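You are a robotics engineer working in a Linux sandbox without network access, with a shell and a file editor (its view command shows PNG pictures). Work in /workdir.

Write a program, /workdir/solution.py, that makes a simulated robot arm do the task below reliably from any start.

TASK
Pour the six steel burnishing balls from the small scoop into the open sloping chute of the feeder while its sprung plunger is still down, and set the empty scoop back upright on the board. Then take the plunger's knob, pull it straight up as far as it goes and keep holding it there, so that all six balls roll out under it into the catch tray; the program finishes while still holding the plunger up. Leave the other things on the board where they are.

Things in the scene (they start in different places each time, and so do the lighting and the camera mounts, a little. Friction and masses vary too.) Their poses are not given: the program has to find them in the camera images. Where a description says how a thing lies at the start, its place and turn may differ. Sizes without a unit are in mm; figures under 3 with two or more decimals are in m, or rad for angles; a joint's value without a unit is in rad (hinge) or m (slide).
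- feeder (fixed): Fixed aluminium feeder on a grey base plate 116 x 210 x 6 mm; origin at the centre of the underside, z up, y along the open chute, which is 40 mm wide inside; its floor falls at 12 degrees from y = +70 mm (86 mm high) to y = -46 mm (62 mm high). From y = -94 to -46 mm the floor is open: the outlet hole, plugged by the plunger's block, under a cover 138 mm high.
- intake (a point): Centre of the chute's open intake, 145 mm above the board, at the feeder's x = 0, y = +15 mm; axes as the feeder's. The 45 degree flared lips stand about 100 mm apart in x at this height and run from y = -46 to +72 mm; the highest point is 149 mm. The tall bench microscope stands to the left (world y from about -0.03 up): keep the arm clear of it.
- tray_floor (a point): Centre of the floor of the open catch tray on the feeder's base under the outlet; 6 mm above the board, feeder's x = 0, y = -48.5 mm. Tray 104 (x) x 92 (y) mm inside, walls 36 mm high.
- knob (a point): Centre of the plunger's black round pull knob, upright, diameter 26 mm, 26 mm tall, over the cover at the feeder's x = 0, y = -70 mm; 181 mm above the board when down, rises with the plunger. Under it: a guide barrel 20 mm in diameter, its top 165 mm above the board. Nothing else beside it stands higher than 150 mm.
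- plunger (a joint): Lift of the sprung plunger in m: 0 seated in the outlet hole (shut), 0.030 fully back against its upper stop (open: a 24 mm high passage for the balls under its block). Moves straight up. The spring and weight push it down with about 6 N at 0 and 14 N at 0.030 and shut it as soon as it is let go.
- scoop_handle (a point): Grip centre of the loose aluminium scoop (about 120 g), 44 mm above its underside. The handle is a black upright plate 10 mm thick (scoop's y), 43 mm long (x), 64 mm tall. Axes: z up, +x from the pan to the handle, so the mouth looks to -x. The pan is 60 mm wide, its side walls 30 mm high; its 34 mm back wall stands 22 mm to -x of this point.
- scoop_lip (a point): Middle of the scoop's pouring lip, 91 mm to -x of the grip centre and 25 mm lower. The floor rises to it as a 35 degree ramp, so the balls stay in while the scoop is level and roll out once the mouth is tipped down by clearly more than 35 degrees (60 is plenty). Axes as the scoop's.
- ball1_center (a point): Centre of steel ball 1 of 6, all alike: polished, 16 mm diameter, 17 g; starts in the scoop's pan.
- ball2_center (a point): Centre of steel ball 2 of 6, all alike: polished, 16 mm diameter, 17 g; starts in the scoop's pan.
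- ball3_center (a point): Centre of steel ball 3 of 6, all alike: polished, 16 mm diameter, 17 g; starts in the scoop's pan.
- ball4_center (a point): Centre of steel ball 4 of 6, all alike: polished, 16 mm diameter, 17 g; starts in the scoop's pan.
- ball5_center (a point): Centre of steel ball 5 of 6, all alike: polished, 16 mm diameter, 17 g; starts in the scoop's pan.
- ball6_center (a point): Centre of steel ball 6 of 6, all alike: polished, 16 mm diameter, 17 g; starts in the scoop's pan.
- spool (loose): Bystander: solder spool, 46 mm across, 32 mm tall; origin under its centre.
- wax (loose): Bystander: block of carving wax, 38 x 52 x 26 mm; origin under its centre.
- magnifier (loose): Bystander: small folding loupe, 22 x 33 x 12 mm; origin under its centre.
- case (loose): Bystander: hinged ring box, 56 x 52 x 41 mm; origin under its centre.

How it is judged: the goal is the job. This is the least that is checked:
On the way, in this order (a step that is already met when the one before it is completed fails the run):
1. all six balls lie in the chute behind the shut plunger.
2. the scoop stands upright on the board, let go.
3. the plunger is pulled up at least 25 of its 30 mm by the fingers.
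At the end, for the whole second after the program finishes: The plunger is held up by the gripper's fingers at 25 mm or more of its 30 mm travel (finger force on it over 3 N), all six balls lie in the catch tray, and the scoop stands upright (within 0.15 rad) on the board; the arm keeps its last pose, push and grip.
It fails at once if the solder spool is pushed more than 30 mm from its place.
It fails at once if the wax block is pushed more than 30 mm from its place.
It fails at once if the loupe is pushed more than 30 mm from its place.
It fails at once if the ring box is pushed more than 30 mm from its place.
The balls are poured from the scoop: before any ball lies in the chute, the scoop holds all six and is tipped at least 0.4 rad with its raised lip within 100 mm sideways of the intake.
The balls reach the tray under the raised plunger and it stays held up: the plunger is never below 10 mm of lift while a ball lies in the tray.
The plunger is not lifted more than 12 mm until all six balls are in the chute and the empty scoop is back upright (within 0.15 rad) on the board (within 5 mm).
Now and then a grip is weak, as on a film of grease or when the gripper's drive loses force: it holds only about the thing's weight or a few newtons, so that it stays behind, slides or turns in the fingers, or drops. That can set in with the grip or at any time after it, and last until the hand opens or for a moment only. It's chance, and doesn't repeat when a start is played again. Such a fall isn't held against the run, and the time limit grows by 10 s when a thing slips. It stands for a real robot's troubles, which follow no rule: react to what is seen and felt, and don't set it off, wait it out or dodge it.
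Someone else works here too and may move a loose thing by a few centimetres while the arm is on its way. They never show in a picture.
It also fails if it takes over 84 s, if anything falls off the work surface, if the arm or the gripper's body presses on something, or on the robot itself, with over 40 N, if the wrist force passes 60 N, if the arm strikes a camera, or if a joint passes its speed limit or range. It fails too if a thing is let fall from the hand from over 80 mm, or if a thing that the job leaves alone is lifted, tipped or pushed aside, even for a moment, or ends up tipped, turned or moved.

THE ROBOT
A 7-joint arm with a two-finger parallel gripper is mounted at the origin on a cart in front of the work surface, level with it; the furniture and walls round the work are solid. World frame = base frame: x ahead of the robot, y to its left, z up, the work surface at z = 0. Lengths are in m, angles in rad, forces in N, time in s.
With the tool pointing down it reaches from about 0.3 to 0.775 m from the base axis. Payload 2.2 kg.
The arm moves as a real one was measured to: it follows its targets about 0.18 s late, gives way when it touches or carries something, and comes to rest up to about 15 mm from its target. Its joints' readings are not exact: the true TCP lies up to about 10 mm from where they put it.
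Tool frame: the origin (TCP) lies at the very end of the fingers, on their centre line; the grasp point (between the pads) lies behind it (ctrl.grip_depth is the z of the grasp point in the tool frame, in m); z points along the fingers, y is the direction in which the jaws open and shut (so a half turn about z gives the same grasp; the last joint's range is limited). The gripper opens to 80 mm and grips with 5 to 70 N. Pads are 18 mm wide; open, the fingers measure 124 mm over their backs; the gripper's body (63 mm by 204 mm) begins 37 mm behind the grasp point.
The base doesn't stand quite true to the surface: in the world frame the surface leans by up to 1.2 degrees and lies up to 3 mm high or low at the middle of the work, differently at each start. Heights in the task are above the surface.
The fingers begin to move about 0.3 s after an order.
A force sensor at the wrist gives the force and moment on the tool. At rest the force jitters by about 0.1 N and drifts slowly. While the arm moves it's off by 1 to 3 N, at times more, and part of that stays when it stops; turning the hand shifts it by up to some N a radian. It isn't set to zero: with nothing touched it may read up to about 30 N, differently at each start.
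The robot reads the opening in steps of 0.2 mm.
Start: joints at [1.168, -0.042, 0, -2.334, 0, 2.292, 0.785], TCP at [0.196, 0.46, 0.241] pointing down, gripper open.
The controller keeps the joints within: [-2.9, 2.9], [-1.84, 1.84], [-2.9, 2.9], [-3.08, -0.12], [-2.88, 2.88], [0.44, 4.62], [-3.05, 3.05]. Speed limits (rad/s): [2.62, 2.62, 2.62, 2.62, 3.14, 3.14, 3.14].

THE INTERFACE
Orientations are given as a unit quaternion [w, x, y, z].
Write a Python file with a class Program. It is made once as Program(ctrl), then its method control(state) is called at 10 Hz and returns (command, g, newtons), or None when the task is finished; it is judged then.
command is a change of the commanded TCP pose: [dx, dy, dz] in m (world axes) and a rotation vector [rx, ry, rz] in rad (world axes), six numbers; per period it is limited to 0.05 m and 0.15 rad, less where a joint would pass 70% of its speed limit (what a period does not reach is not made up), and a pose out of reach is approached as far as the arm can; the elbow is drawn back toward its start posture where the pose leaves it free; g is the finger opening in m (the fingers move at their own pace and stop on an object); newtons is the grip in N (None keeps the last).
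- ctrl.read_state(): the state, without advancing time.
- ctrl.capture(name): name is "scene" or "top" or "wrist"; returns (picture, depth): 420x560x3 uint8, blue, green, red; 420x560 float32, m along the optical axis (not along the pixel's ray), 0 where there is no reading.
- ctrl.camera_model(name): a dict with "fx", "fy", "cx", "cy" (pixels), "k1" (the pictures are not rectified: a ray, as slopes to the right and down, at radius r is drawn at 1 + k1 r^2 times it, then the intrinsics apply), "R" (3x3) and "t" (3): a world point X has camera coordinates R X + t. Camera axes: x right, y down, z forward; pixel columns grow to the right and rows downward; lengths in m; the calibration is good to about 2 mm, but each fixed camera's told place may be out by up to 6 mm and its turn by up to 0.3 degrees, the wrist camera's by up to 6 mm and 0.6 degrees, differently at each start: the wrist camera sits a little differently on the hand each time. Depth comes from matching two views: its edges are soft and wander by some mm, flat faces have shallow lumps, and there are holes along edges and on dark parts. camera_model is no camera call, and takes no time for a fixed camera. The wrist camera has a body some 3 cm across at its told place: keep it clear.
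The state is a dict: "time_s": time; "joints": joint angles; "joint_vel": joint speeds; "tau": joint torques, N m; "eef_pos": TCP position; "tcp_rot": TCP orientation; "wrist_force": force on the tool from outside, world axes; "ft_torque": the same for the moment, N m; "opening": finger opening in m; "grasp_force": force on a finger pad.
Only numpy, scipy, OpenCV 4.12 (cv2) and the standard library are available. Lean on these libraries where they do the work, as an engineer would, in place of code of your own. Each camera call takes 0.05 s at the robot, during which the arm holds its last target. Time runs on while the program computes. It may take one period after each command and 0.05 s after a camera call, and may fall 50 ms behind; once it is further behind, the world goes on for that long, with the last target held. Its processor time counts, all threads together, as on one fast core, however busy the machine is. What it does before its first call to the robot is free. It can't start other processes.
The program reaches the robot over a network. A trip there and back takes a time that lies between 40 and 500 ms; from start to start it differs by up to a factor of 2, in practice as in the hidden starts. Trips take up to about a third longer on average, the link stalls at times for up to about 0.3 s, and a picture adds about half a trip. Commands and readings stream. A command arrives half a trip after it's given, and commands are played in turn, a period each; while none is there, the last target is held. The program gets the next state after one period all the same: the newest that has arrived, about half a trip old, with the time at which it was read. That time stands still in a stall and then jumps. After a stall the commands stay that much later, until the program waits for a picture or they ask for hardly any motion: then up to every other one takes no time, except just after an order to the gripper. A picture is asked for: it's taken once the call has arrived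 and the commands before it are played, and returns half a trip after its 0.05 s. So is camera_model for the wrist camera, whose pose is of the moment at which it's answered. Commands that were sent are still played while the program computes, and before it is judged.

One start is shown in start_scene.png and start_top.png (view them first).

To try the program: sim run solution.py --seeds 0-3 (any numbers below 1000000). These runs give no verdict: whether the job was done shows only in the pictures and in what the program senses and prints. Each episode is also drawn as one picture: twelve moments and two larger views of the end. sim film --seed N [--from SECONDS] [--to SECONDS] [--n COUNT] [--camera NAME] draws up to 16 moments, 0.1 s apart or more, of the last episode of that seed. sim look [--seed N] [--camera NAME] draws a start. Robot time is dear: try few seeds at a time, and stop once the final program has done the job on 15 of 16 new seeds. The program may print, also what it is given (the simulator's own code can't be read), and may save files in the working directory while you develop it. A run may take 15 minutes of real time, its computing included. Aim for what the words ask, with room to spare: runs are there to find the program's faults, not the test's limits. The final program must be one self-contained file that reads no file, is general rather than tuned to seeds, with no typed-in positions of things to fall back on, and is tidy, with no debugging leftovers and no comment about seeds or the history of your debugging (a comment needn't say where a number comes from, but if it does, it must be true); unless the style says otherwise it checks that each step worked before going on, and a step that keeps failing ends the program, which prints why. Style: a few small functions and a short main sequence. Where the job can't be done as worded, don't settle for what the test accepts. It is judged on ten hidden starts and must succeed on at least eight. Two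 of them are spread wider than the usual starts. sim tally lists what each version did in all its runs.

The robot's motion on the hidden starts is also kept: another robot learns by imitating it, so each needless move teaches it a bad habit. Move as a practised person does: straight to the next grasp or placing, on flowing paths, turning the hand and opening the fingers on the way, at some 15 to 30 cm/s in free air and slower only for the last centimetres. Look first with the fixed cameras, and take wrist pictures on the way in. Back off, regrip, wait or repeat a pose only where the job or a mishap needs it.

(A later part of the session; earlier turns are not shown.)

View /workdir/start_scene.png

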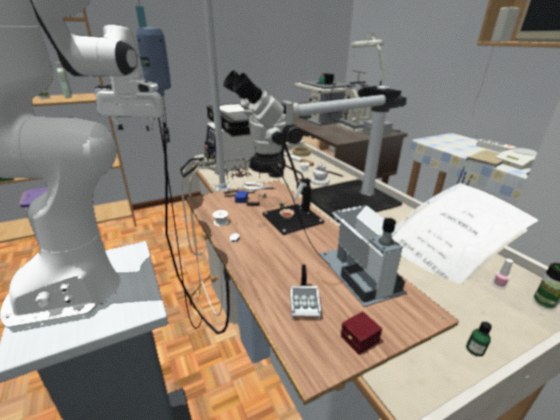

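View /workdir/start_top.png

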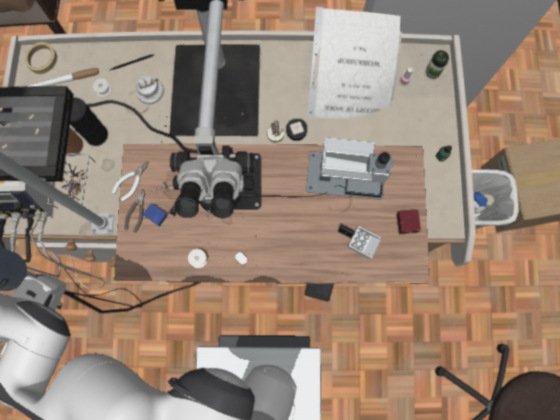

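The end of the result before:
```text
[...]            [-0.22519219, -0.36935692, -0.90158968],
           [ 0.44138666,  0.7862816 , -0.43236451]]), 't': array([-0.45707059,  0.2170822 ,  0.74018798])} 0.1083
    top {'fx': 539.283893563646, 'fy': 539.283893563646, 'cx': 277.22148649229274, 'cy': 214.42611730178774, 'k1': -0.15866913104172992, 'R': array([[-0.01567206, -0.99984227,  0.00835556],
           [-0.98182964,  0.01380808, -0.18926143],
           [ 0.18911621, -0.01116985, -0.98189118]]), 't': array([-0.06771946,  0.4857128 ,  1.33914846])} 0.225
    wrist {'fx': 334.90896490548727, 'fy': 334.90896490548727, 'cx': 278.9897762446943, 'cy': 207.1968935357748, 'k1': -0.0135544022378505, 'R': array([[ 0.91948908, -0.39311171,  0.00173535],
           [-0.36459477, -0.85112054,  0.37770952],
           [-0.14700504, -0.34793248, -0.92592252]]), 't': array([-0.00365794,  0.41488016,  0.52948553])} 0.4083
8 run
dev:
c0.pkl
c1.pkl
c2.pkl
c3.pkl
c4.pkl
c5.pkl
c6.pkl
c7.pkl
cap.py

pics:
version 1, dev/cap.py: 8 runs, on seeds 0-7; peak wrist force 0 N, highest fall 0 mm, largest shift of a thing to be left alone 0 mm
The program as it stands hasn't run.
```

```bash
cd /workdir; cat > dev/v.py <<'E'
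import numpy as np, pickle, cv2
def cloud(dep,m):
    v,u=np.mgrid[:dep.shape[0],:dep.shape[1]]
    d=np.stack([(u-m['cx'])/m['fx'],(v-m['cy'])/m['fy']],-1); r=d.copy()
    for _ in range(8): r=d/(1+m['k1']*(r**2).sum(-1,keepdims=True))
    P=np.concatenate([r,np.ones_like(r[...,:1])],-1)*dep[...,None]
    return (P-m['t'])@m['R']
def hcol(P,dep,hi=.2):
    h=cv2.applyColorMap(np.clip((P[...,2]+.01)/hi*255,0,255).astype('u1'),cv2.COLORMAP_TURBO); h[dep==0]=0; return h
if __name__=='__main__':
  T=[];S=[]
  for i in range(8):
    d=pickle.load(open(f'dev/c{i}.pkl','rb'))
    (im,dep),m=d['top']; P=cloud(dep,m)
    T.append(np.vstack([cv2.resize(a[120:300,270:460],None,fx=2.5,fy=2.5,interpolation=cv2.INTER_CUBIC) for a in (im,hcol(P,dep))]))
    (im,dep),m=d['scene']; P=cloud(dep,m)
    S.append(np.vstack([cv2.resize(a[180:380,250:460],None,fx=2.3,fy=2.3,interpolation=cv2.INTER_CUBIC) for a in (im,hcol(P,dep))]))
  for n,L in(('T',T),('S',S)):
    cv2.imwrite(f'dev/{n}.png',np.vstack([np.hstack(L[:4]),np.hstack(L[4:])]))
  (im,dep),m=d['top']; P=cloud(dep,m); a=hcol(P,dep,.6)
  (im,dep),m=d['scene']; P=cloud(dep,m); b=hcol(P,dep,.6)
  (im,dep),m=d['wrist']; P=cloud(dep,m)
  cv2.imwrite('dev/A.png',np.vstack([np.hstack([a,b]),np.hstack([im,hcol(P,dep)])]))
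  from scipy.spatial.transform import Rotation as Ro
  st=d['st'];R=Ro.from_quat(np.roll(st['tcp_rot'],-1)).as_matrix()
  print(R, R.T@(-m['R'].T@m['t']-st['eef_pos']), R.T@m['R'].T)
  for n in ('top','scene'): m=d[n][1]; print(-m['R'].T@m['t'])
E
python3 dev/v.py
```

View /workdir/dev/T.png

View /workdir/dev/S.png

View /workdir/dev/A.png

```text
[[ 3.92027583e-01  9.19953293e-01  5.59790170e-04]
 [ 9.19952363e-01 -3.92027982e-01  1.30815923e-03]
 [ 1.42289880e-03  2.14579017e-06 -9.99998988e-01]] [ 0.08392339  0.00376934 -0.09155821] [[-0.00117649 -0.92538412 -0.37902883]
 [ 0.9999978  -0.00174628  0.00115951]
 [-0.00173488 -0.37902663  0.92538414]]
[ 0.22257125 -0.05945745  1.4073906 ]
[ 0.11918772 -0.72820919  0.50933498]
```

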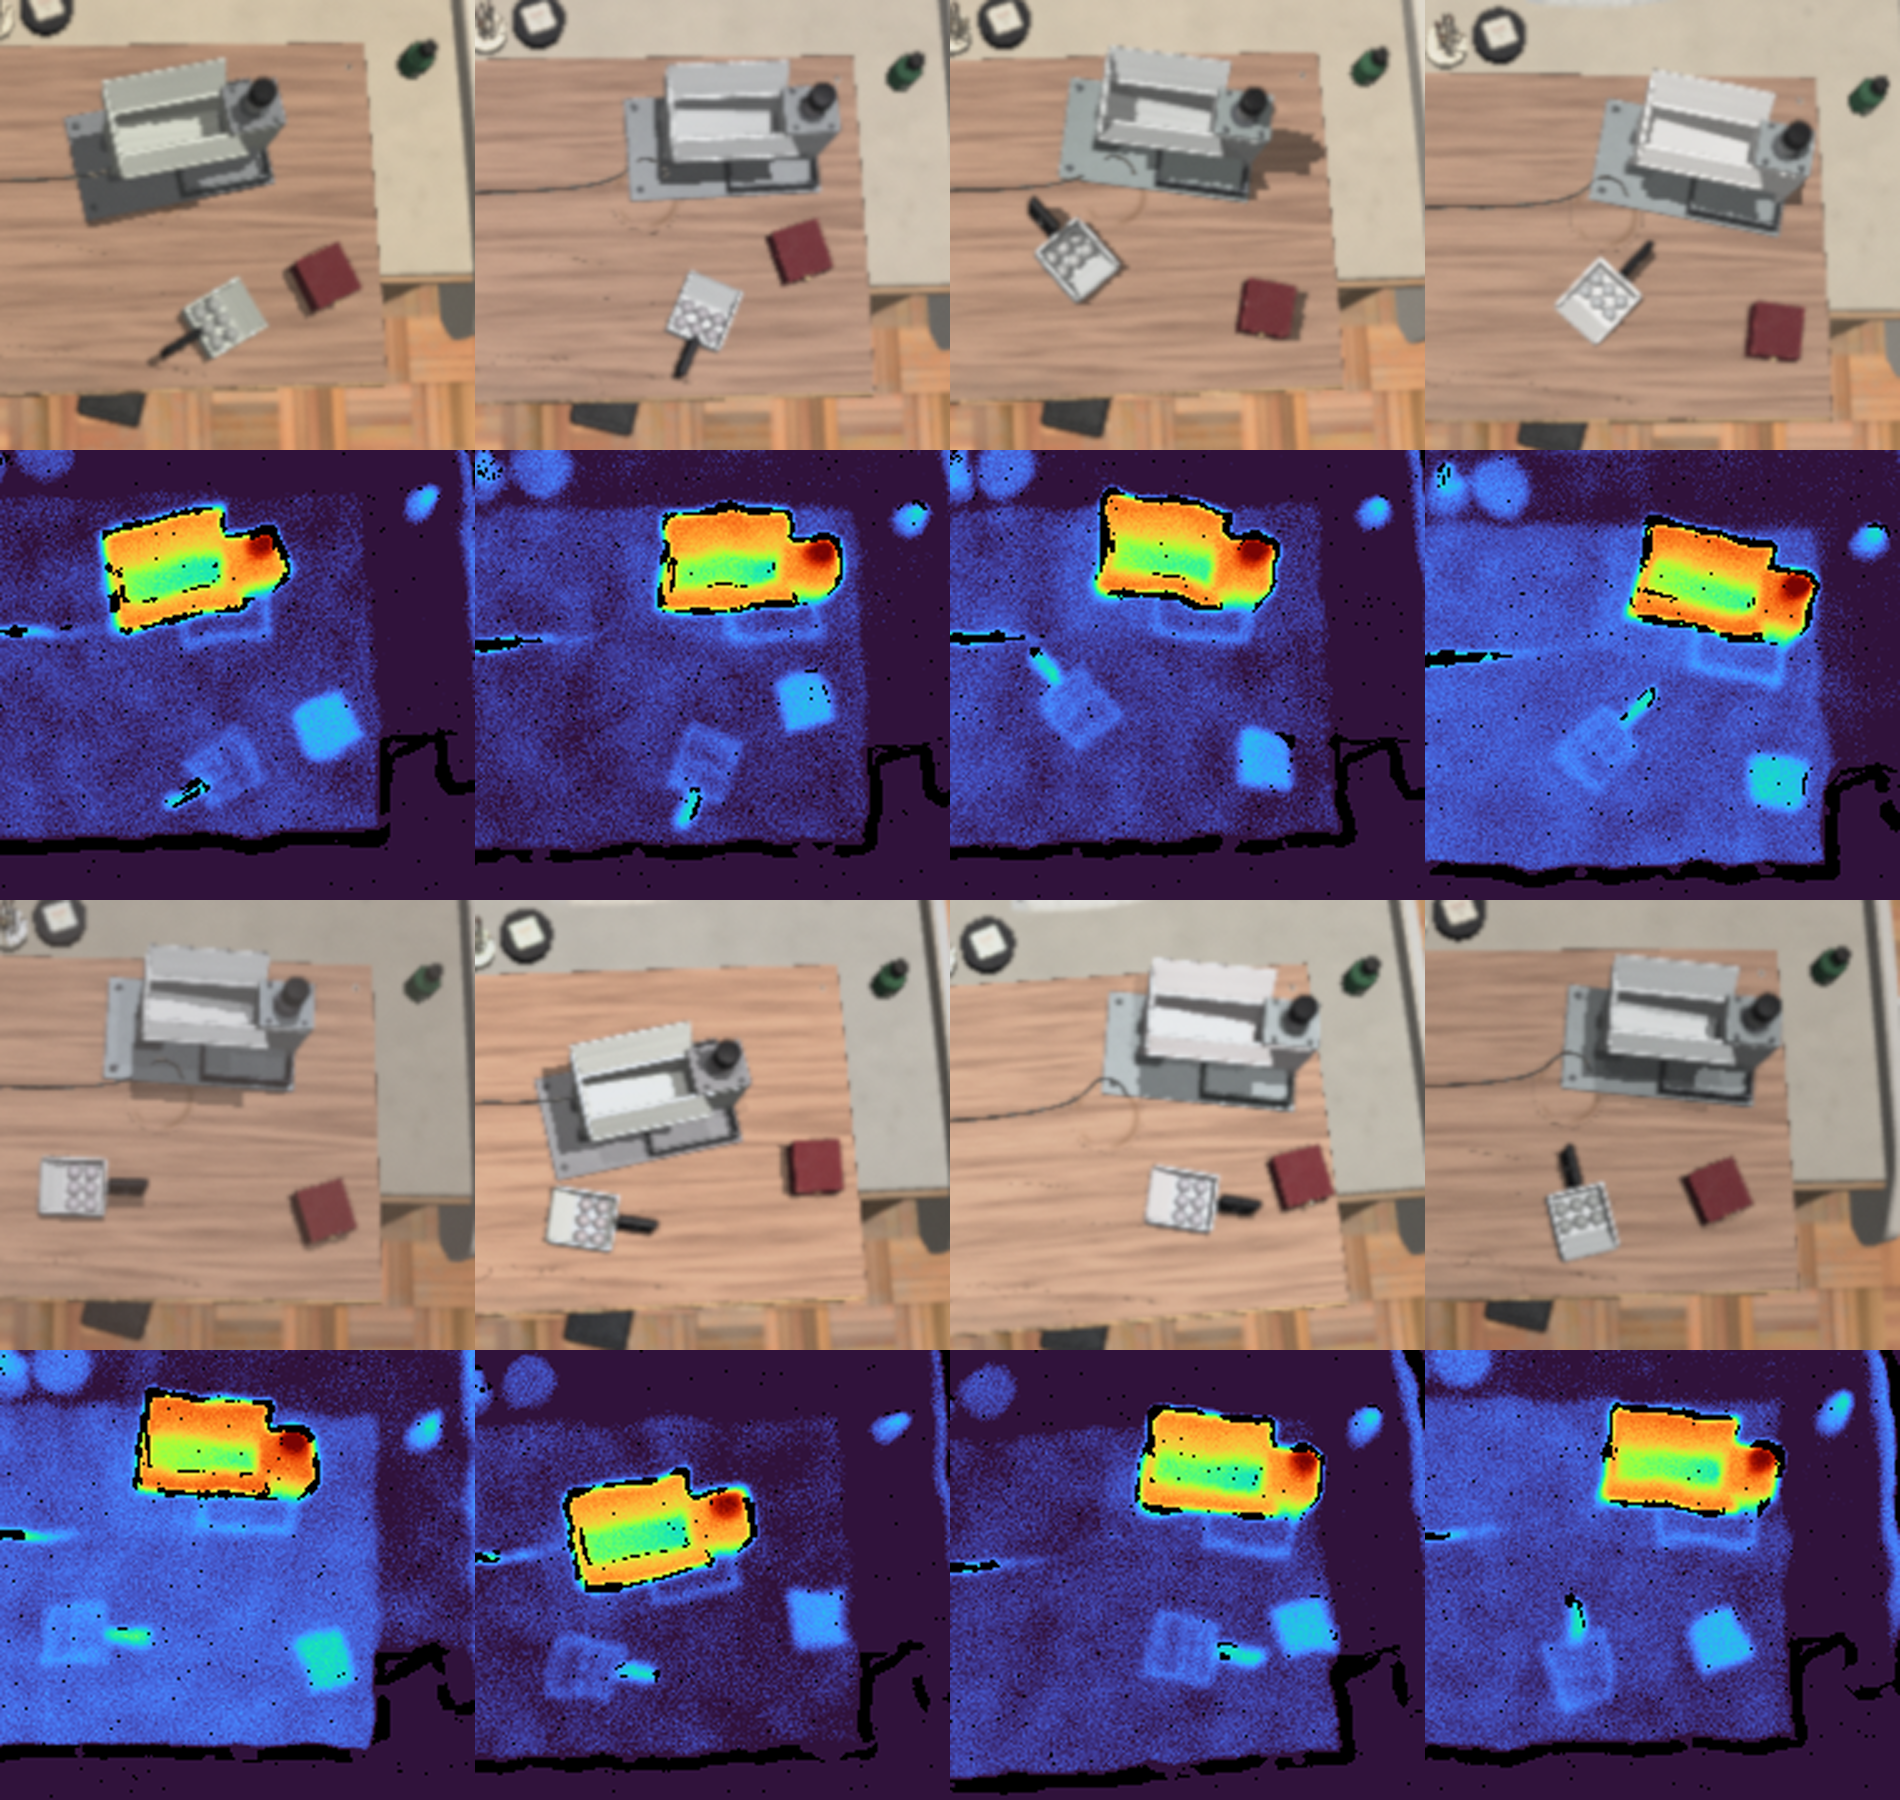

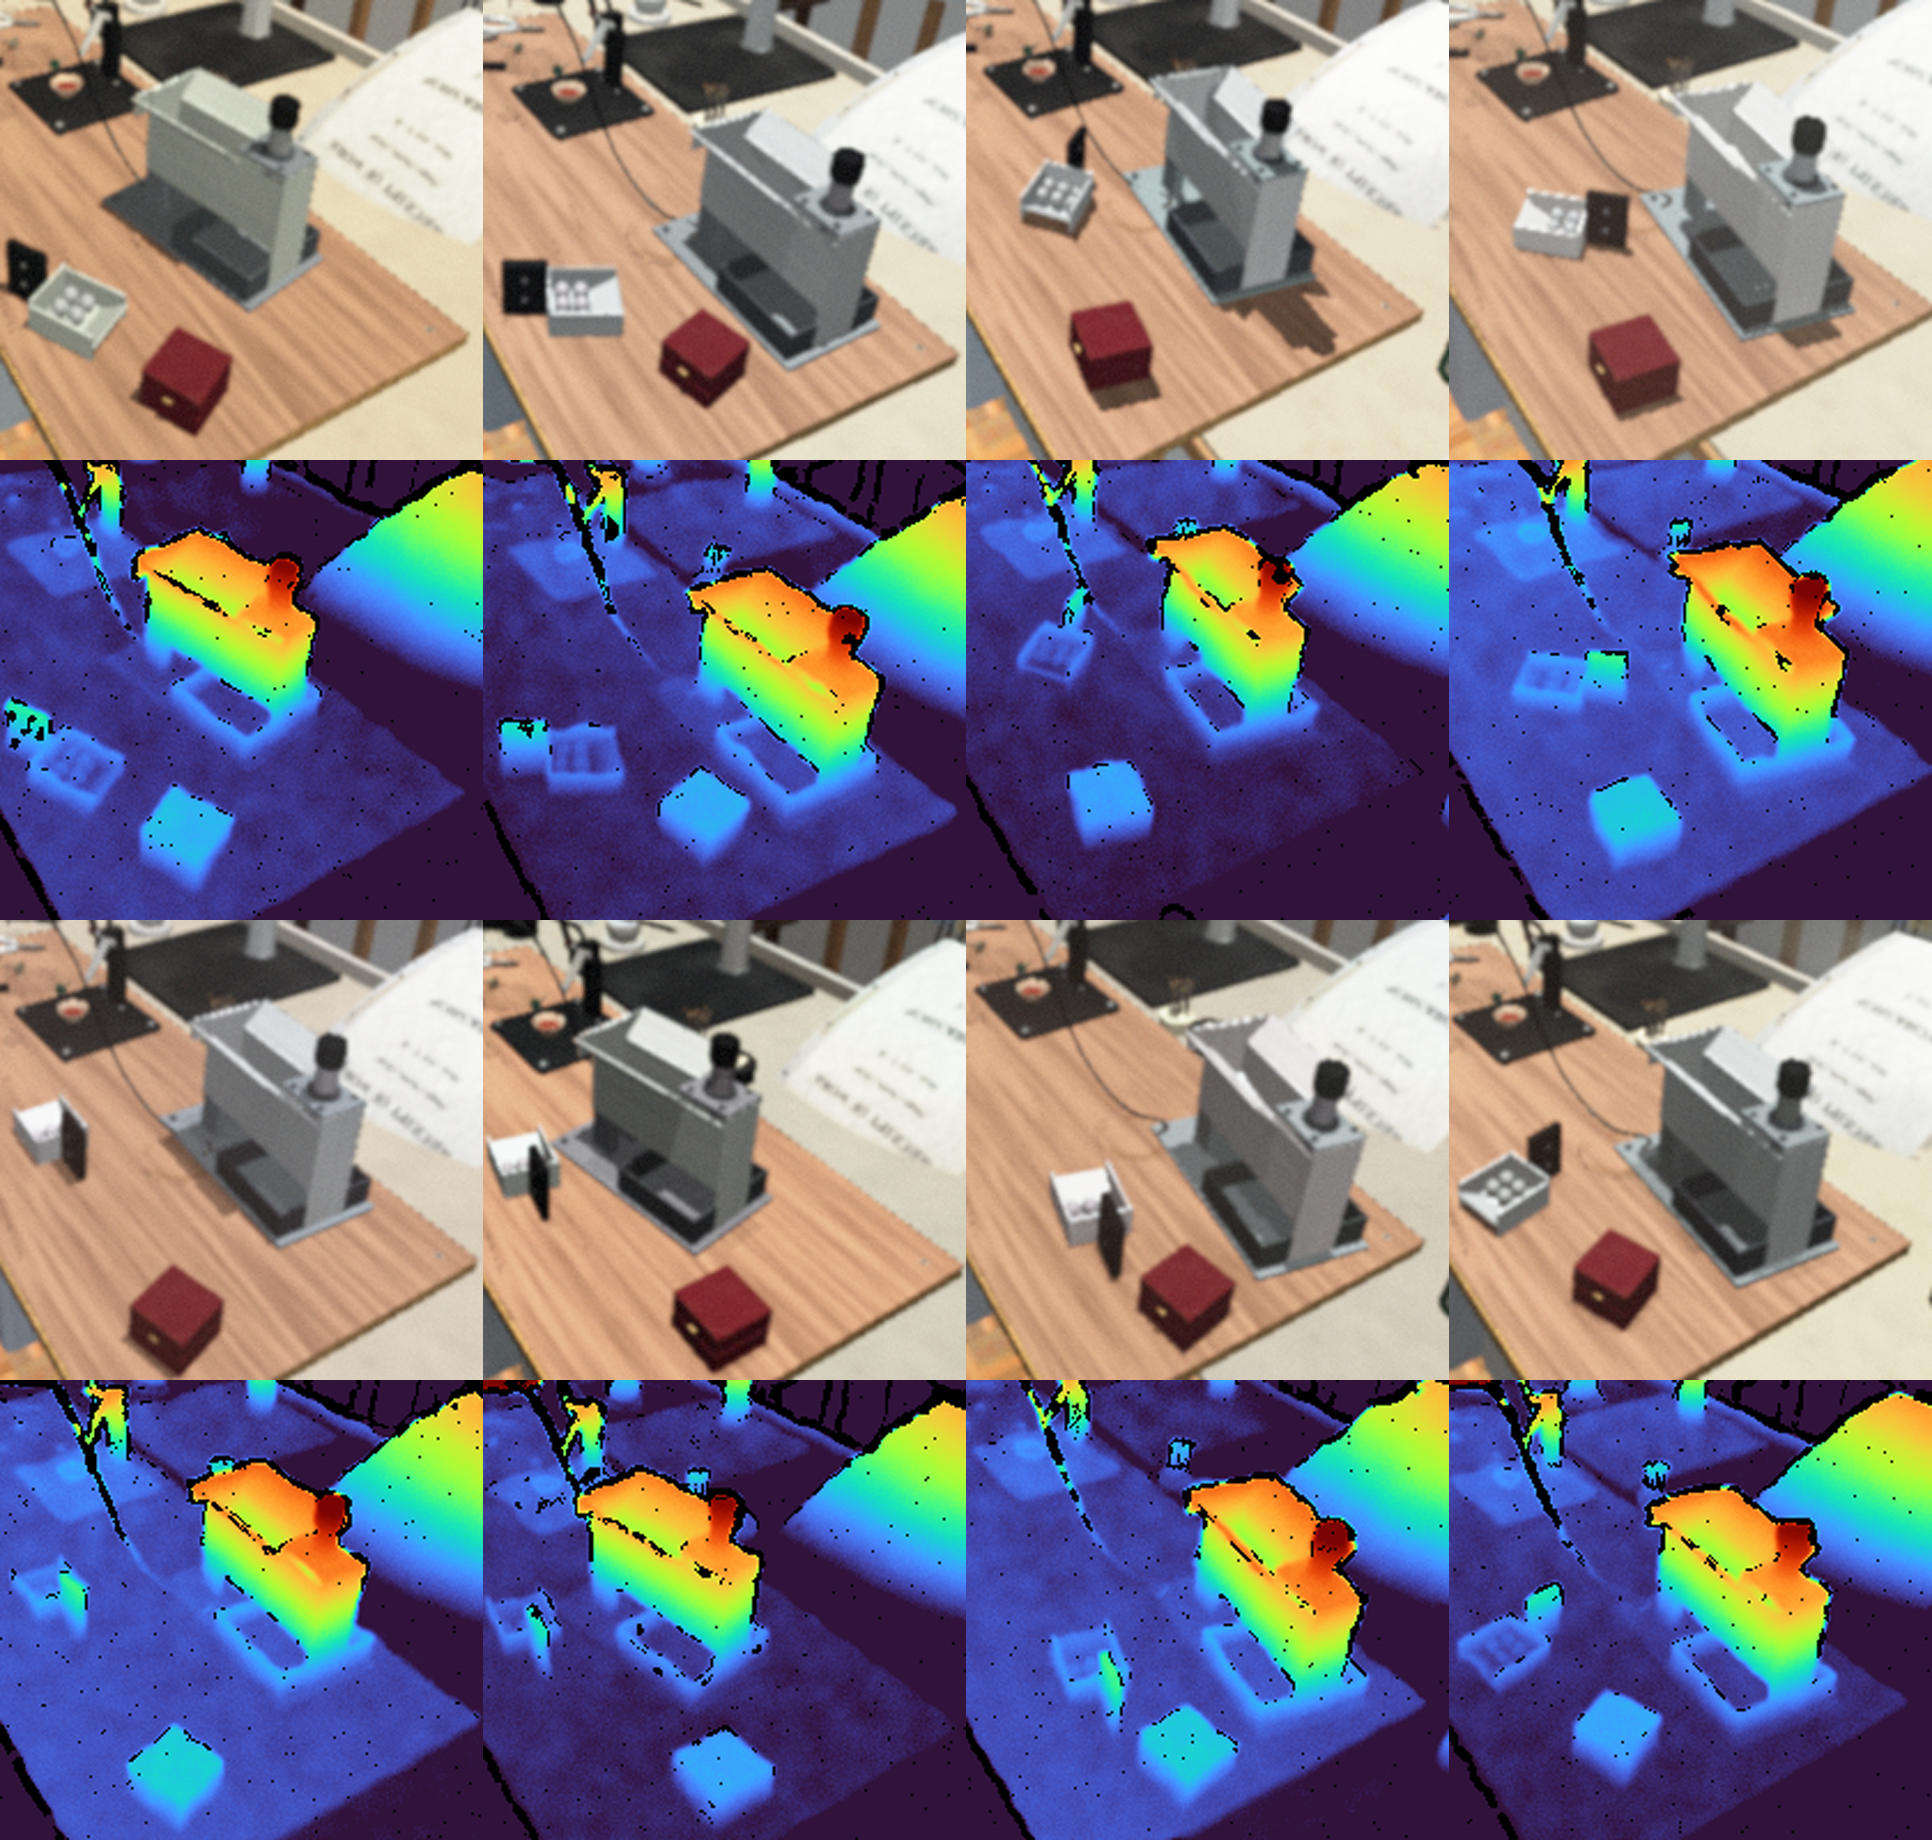

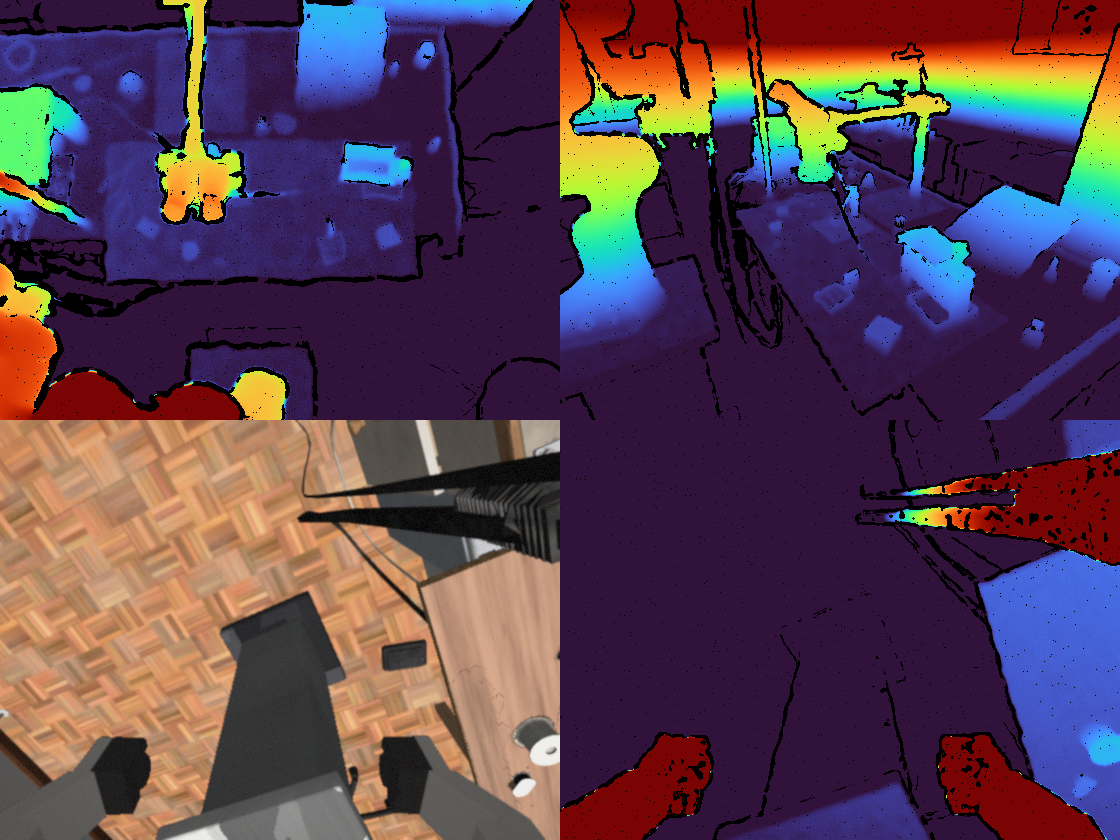

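```bash
cd /workdir; cat > dev/m.py <<'E'
from v import *
Ps=[];Cs=[]
for i in range(8):
    d=pickle.load(open(f'dev/c{i}.pkl','rb'))
    for n in('top','scene','wrist'):
        (im,dep),m=d[n]; P=cloud(dep,m); k=dep>0; Ps.append(P[k]);Cs.append(im[k])
P=np.vstack(Ps);C=np.vstack(Cs)
def draw(a,b,c,ra,rb,col,k,s=1000):
    W=int((ra[1]-ra[0])*s);H=int((rb[1]-rb[0])*s);I=np.full((H,W,3),255,'u1')
    u=((a-ra[0])*s).astype(int);v=((rb[1]-b)*s).astype(int);k=k&(u>=0)&(u<W-1)&(v>=0)&(v<H-1)
    o=np.argsort(c[k])
    for du in(0,1):
      for dv in (0,1): I[v[k][o]+dv,u[k][o]+du]=col[k][o]
    for t in np.arange(-1,1.1,.1):
        x=int((t-ra[0])*s);y=int((rb[1]-t)*s)
        cv2.line(I,(x,0),(x,H),(128,128,128));cv2.line(I,(0,y),(W,y),(128,128,128))
        cv2.putText(I,f'{t:.1f}',(x,15),0,.5,(255,0,255));cv2.putText(I,f'{t:.1f}',(0,y),0,.5,(255,0,255))
    return I
H=cv2.applyColorMap(np.clip(P[:,2]/.7*255,0,255).astype('u1')[:,None],cv2.COLORMAP_TURBO)[:,0]
A=draw(-P[:,1],P[:,0],P[:,2],(-.7,.8),(-.1,1.),H,(P[:,2]>-.03)&(P[:,2]<.7))
B=draw(P[:,0],P[:,2],-P[:,1],(0,1.),(-.05,.75),C,(P[:,1]>-.05)&(P[:,1]<.3))
D=draw(-P[:,1],P[:,2],-P[:,0],(-.7,.3),(-.05,.75),C,(P[:,0]>.27)&(P[:,0]<.75))
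cv2.imwrite('dev/A.png',A);cv2.imwrite('dev/B.png',np.hstack([B,D]))
E
python3 dev/m.py
```

View /workdir/dev/A.png

View /workdir/dev/B.png

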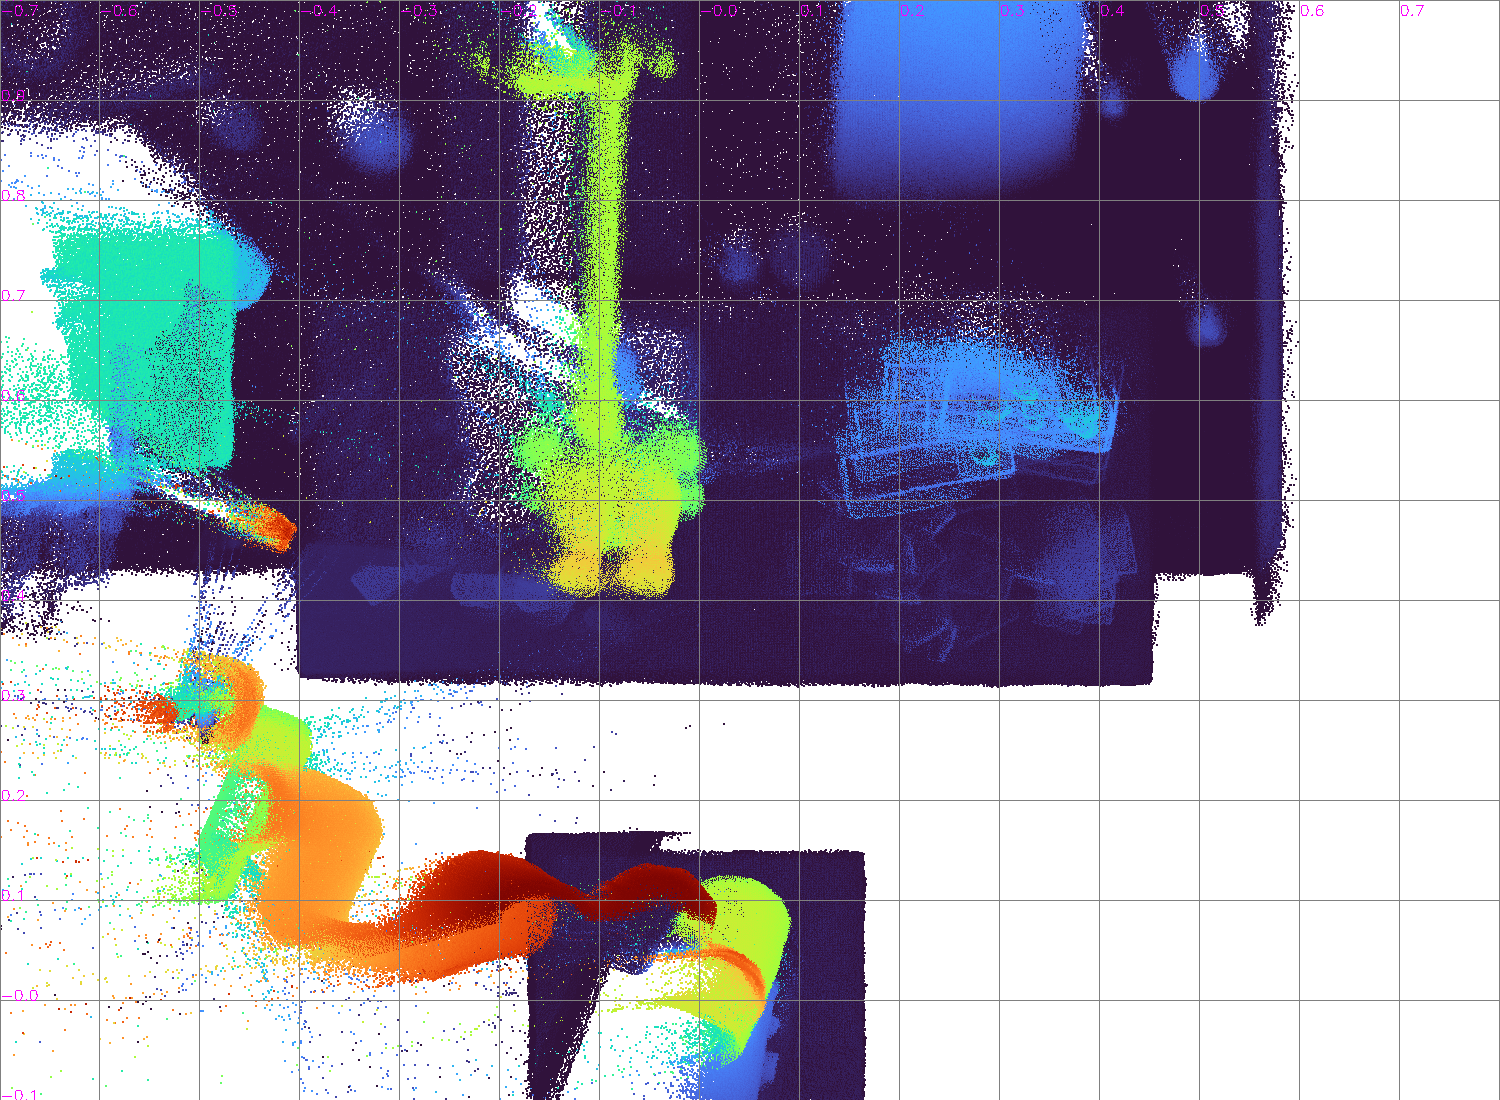

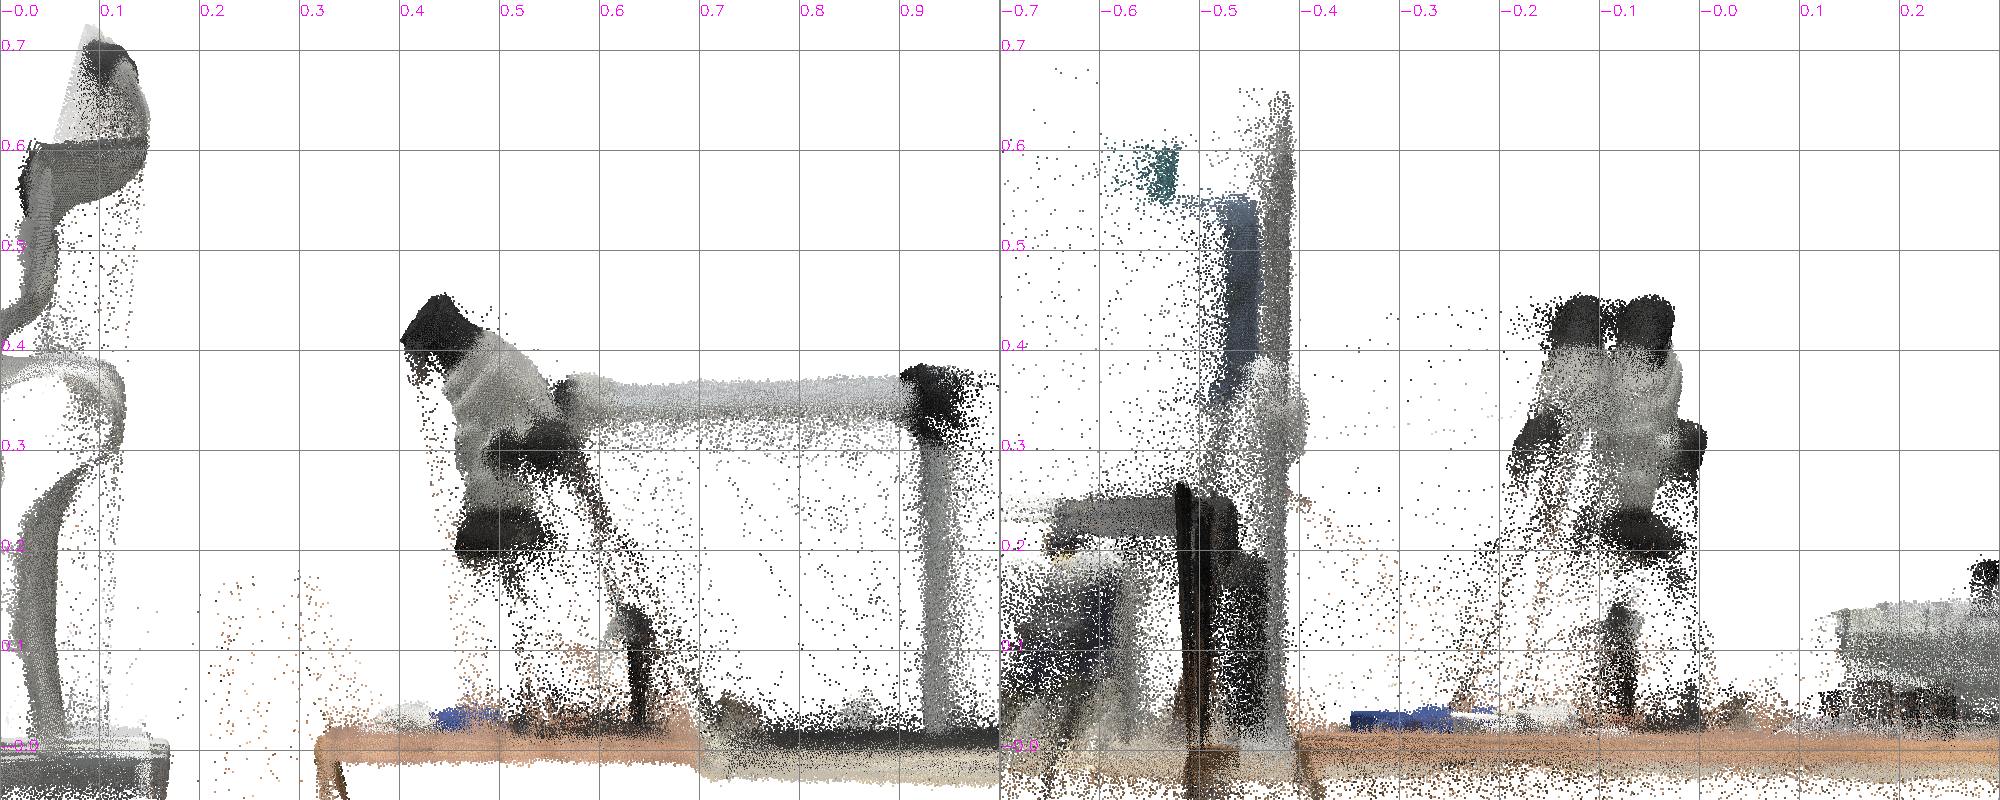

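```bash
cd /workdir; cat > dev/per.py <<'E'
import cv2
import numpy as np
from scipy.spatial import cKDTree
from scipy.spatial.transform import Rotation as Rot

def pose(xyz=(0,0,0), yaw=0., pitch=0.):
    T=np.eye(4); T[:3,:3]=Rot.from_euler('ZY',[yaw,pitch]).as_matrix(); T[:3,3]=xyz; return T
def apply(T,p): return np.asarray(p)@T[:3,:3].T+T[:3,3]
inv=np.linalg.inv
def face(corner,a,b):
    a,b=np.array(a,float),np.array(b,float)
    s,t=np.meshgrid(*(np.linspace(0,1,int(np.linalg.norm(e)/2)+2) for e in (a,b)))
    p=(corner+s.reshape(-1,1)*a+t.reshape(-1,1)*b)/1000
    n=np.cross(a,b); return np.hstack([p,np.tile(n/np.linalg.norm(n),(len(p),1))])
def box(lo,hi):
    x,y,z=np.diag(np.subtract(hi,lo)); lo=np.array(lo)
    return np.vstack([face(lo+z,x,y),face(lo,x,z),face(lo+y,x,z),face(lo,y,z),face(lo+x,y,z)])
def post(y,r,z0,z1):
    rim=[np.array([r*np.cos(a),y+r*np.sin(a),z0]) for a in np.linspace(0,2*np.pi,17)]
    top=face((-.7*r,y-.7*r,z1),(1.4*r,0,0),(0,1.4*r,0))
    return np.vstack([top]+[face(p,q-p,(0,0,z1-z0)) for p,q in zip(rim,rim[1:])])
class Shape:
    def __init__(s,*parts):
        a=np.vstack(parts); s.points,s.normals=a[:,:3],a[:,3:]; s.tree=cKDTree(s.points)
SCOOP=Shape(box((-21,-5,2),(21,5,64)),face((-23,-30,0),(0,60,0),(0,0,34)),
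  *(face((-91,y,0),(68,0,0),(0,0,30)) for y in(-30,30)),face((-67,-30,2),(44,0,0),(0,60,0)),face((-67,-30,2),(-24,0,17),(0,60,0)))
FEEDER=Shape(*(face((s*21,-95,50),(0,167,0),(0,0,67)) for s in(-1,1)),*(face((s*20,-46,117),(0,118,0),(s*31,0,31)) for s in(-1,1)),
  face((-20,-46,62),(40,0,0),(0,116,24)),face((-20,71,86),(40,0,0),(0,0,60)),box((-24,-97,110),(24,-45,138)),post(-70,10,138,168),post(-70,13,168,194),
  *(face((s*53,-95,6),(0,93,0),(0,0,36)) for s in(-1,1)))
def cloud(dep,m,step=1):
    v,u=np.nonzero(dep[::step,::step]); v=v*step;u=u*step
    d=np.stack([(u-m['cx'])/m['fx'],(v-m['cy'])/m['fy']],-1); r=d
    for _ in range(4): r=d/(1+m['k1']*(r**2).sum(-1,keepdims=True))
    return (np.c_[r,np.ones(len(r))]*dep[v,u,None]-m['t'])@m['R']
BOARD=np.array([[.32,-.45],[.70,.40]])
def over_board(P): return P[((P[:,:2]>BOARD[0])&(P[:,:2]<BOARD[1])).all(1)]
def board_frame(P):
    P=over_board(P); P=P[abs(P[:,2])<.025][::3]; A=np.c_[P[:,:2],np.ones(len(P))]; k=np.ones(len(P),bool)
    for tol in(.01,.006,.004,.003):
        c=np.linalg.lstsq(A[k],P[k,2],rcond=None)[0]; k=abs(A@c-P[:,2])<tol
    T=pose((0,0,c[2])); T[:3,:3]=Rot.from_rotvec([c[1],-c[0],0]).as_matrix(); return T
CELL=.004
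def relief(P,lo,hi):
    H=np.zeros(np.ceil((hi-lo)/CELL).astype(int),np.float32); ij=((P[:,:2]-lo)//CELL).astype(int)
    k=((ij>=0)&(ij<H.shape)).all(1); np.maximum.at(H,tuple(ij[k].T),P[k,2].astype(np.float32)); return H
def search(shape,P,cap):
    lo,hi=np.array([.2,-.55]),np.array([.8,.1]); r=np.full(2,np.hypot(*shape.points[:,:2].T).max()+.01)
    H=np.minimum(relief(P,lo,hi),cap); best=[]
    for yaw in np.arange(0,2*np.pi,np.pi/18):
        t=relief(apply(pose(yaw=yaw),shape.points[::3]),-r,r)
        mask=cv2.dilate((t>0).astype(np.float32),np.ones((7,7)))
        cost=cv2.matchTemplate(H,t,cv2.TM_SQDIFF,mask=mask)/(t**2).sum()
        c,_,(j,i),_=cv2.minMaxLoc(cost); best.append((c,*(lo+r+CELL*np.array([i,j])),yaw))
    c,x,y,yaw=min(best); print('  search',round(c,3)); return pose((x,y,0),yaw)
def fit(shape,T,P,free=(0,1,5)):
    free=list(free)
    L=apply(inv(T),P); P=P[((L>shape.points.min(0)-.015)&(L<shape.points.max(0)+.015)).all(1)]
    P=P[::len(P)//1200+1]
    for tol in np.geomspace(.012,.003,12):
        L=apply(inv(T),P); d,i=shape.tree.query(L); n=shape.normals[i]
        w=1/(1+(d/tol)**4); J=np.c_[n,np.cross(L,n)][:,free]; e=((L-shape.points[i])*n).sum(1)
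        s=np.zeros(6); s[free]=np.linalg.lstsq(J*w[:,None],e*w,rcond=None)[0]
        D=pose(s[:3]); D[:3,:3]=Rot.from_rotvec(s[3:]).as_matrix(); T=T@D
    return T,np.mean(d<.004)
def show(T): return np.round(T[:3,3]*1000,1),np.round(Rot.from_matrix(T[:3,:3]).as_euler('ZYX',degrees=True),1)
if __name__=='__main__':
  import pickle,time
  for i in range(8):
    d=pickle.load(open(f'dev/c{i}.pkl','rb')); t0=time.process_time(); Ps=[]
    for n in('top','scene'):
        (im,dep),m=d[n]; P=cloud(dep,m); B=board_frame(P); P=over_board(apply(inv(B),P)); Ps.append(P[(P[:,2]>.01)&(P[:,2]<.21)]); print(n,show(B))
    P=np.vstack(Ps)
    F=search(FEEDER,P,1); S=search(SCOOP,P,1)
    print(time.process_time()-t0)
    for sh,T in((FEEDER,F),(SCOOP,S)):
        print(i,show(T),*[(show(a),round(b,2)) for a,b in (fit(sh,T,p) for p in Ps)])
E
python3 dev/per.py | sed 's/array//g; s/np.float64//g'
```

```text
top (([0. , 0. , 7.5]), ([0. , 1. , 0.2]))
scene (([0. , 0. , 6.7]), ([0. , 0.8, 0.1]))
  search 0.241
  search 0.705
1.0464783039999999
0 (([ 578.8, -223.2,    0. ]), ([10.,  0.,  0.])) ((([ 572.4, -219.6,    0. ]), ([11.4,  0. ,  0. ])), (0.6)) ((([ 576.8, -227.3,    0. ]), ([9.7, 0. , 0. ])), (0.7))
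0 (([ 365.8, -224.2,    0. ]), ([-60.,   0.,   0.])) ((([ 363.3, -226.1,    0. ]), ([-45.6,   0. ,   0. ])), (0.34)) ((([ 369.8, -230.2,    0. ]), ([-61.6,   0. ,   0. ])), (0.62))
top (([  0. ,   0. , -10.1]), ([-0. , -1. ,  0.1]))
scene (([  0. ,   0. , -14.6]), ([-0. , -1.4,  0. ]))
  search 0.278
  search 0.562
1.09856927
1 (([ 598.8, -295.2,    0. ]), ([0., 0., 0.])) ((([ 595.1, -299.8,    0. ]), ([1., 0., 0.])), (0.56)) ((([ 590.8, -297.1,    0. ]), ([2.4, 0. , 0. ])), (0.71))
1 (([ 361.8, -248.2,    0. ]), ([-20.,   0.,   0.])) ((([ 364.6, -249.7,    0. ]), ([-17.6,   0. ,   0. ])), (0.42)) ((([ 361.5, -245.3,    0. ]), ([-21.6,   0. ,   0. ])), (0.63))
top (([0., 0., 0.]), ([-0. , -0.5,  1. ]))
scene (([ 0. ,  0. , -3.5]), ([-0. , -0.4,  1. ]))
  search 0.278
  search 0.723
1.007076273
2 (([ 602.8, -259.2,    0. ]), ([-10.,   0.,   0.])) ((([ 605.4, -261.4,    0. ]), ([-10.5,   0. ,   0. ])), (0.56)) ((([ 594.3, -258.6,    0. ]), ([-9.4,  0. ,  0. ])), (0.64))
2 (([ 469.8, -184.2,    0. ]), ([40.,  0.,  0.])) ((([ 473.7, -177.2,    0. ]), ([34.4,  0. ,  0. ])), (0.27)) ((([ 471.8, -181.7,    0. ]), ([35.7,  0. ,  0. ])), (0.48))
top (([ 0. ,  0. , 10.7]), ([-0. , -0. ,  0.7]))
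scene (([0. , 0. , 9.9]), ([-0. , -0. ,  0.8]))
  search 0.274
  search 0.635
1.0401100469999998
3 (([ 594.8, -311.2,    0. ]), ([-10.,   0.,   0.])) ((([ 593.4, -307.7,    0. ]), ([-12.,   0.,   0.])), (0.58)) ((([ 587.8, -310.5,    0. ]), ([-10.7,   0. ,   0. ])), (0.66))
3 (([ 481.8, -236.2,    0. ]), ([-40.,   0.,   0.])) ((([ 484.9, -237.5,    0. ]), ([-44.3,   0. ,   0. ])), (0.59)) ((([ 480.5, -239.1,    0. ]), ([-43.3,   0. ,   0. ])), (0.73))
top (([ 0. ,  0. , 17.3]), ([0. , 0.7, 0. ]))
scene (([ 0. ,  0. , 13.1]), ([0. , 0.6, 0.2]))
  search 0.286
  search 0.593
1.1090884880000003
4 (([ 614.8, -255.2,    0. ]), ([-10.,   0.,   0.])) ((([ 611.1, -255.9,    0. ]), ([-2.6,  0. ,  0. ])), (0.61)) ((([ 609.7, -254.6,    0. ]), ([-2.6,  0. ,  0. ])), (0.69))
4 (([ 437.8, -172.2,    0. ]), ([80.,  0.,  0.])) ((([ 434.8, -173.2,    0. ]), ([80.7,  0. ,  0. ])), (0.51)) ((([ 435.7, -168.2,    0. ]), ([91.2,  0. ,  0. ])), (0.67))
top (([ 0. ,  0. , -0.2]), ([0. , 0.1, 1. ]))
scene (([ 0. ,  0. , -0.1]), ([-0. , -0. ,  0.9]))
  search 0.242
  search 0.49
1.0892502989999988
5 (([ 538.8, -211.2,    0. ]), ([10.,  0.,  0.])) ((([ 533. , -210.8,    0. ]), ([10.1,  0. ,  0. ])), (0.61)) ((([ 533.4, -212.5,    0. ]), ([10.1,  0. ,  0. ])), (0.72))
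5 (([ 405.8, -196.2,    0. ]), ([80.,  0.,  0.])) ((([ 405.2, -193.8,    0. ]), ([76.1,  0. ,  0. ])), (0.45)) ((([ 406.4, -196.7,    0. ]), ([80.4,  0. ,  0. ])), (0.59))
top (([0. , 0. , 4.3]), ([-0. ,  0.7, -0.2]))
scene (([0. , 0. , 9.1]), ([-0. ,  0.6, -0.3]))
  search 0.264
  search 0.631
1.0717365109999992
6 (([ 602.8, -319.2,    0. ]), ([-10.,   0.,   0.])) ((([ 596.2, -321.8,    0. ]), ([-8.8,  0. ,  0. ])), (0.6)) ((([ 599.3, -318.3,    0. ]), ([-9.5,  0. ,  0. ])), (0.69))
6 (([ 421.8, -332.2,    0. ]), ([-110.,    0.,    0.])) ((([ 420.7, -330.8,    0. ]), ([-106.3,    0. ,    0. ])), (0.54)) ((([ 425.8, -333.4,    0. ]), ([-101.4,    0. ,    0. ])), (0.71))
top (([ 0.,  0., -2.]), ([-0., -1.,  1.]))
scene (([ 0. ,  0. , -3.7]), ([-0. , -0.6,  0.9]))
  search 0.292
  search 0.629
1.1248779319999986
7 (([ 590.8, -311.2,    0. ]), ([-10.,   0.,   0.])) ((([ 591.3, -311.2,    0. ]), ([-4.9,  0. ,  0. ])), (0.58)) ((([ 582.8, -311.7,    0. ]), ([-7.,  0.,  0.])), (0.67))
7 (([ 441.8, -208.2,    0. ]), ([-170.,    0.,    0.])) ((([ 438.9, -210.4,    0. ]), ([-179.6,    0. ,    0. ])), (0.37)) ((([ 445.2, -205.4,    0. ]), ([-168.3,    0. ,    0. ])), (0.51))
```

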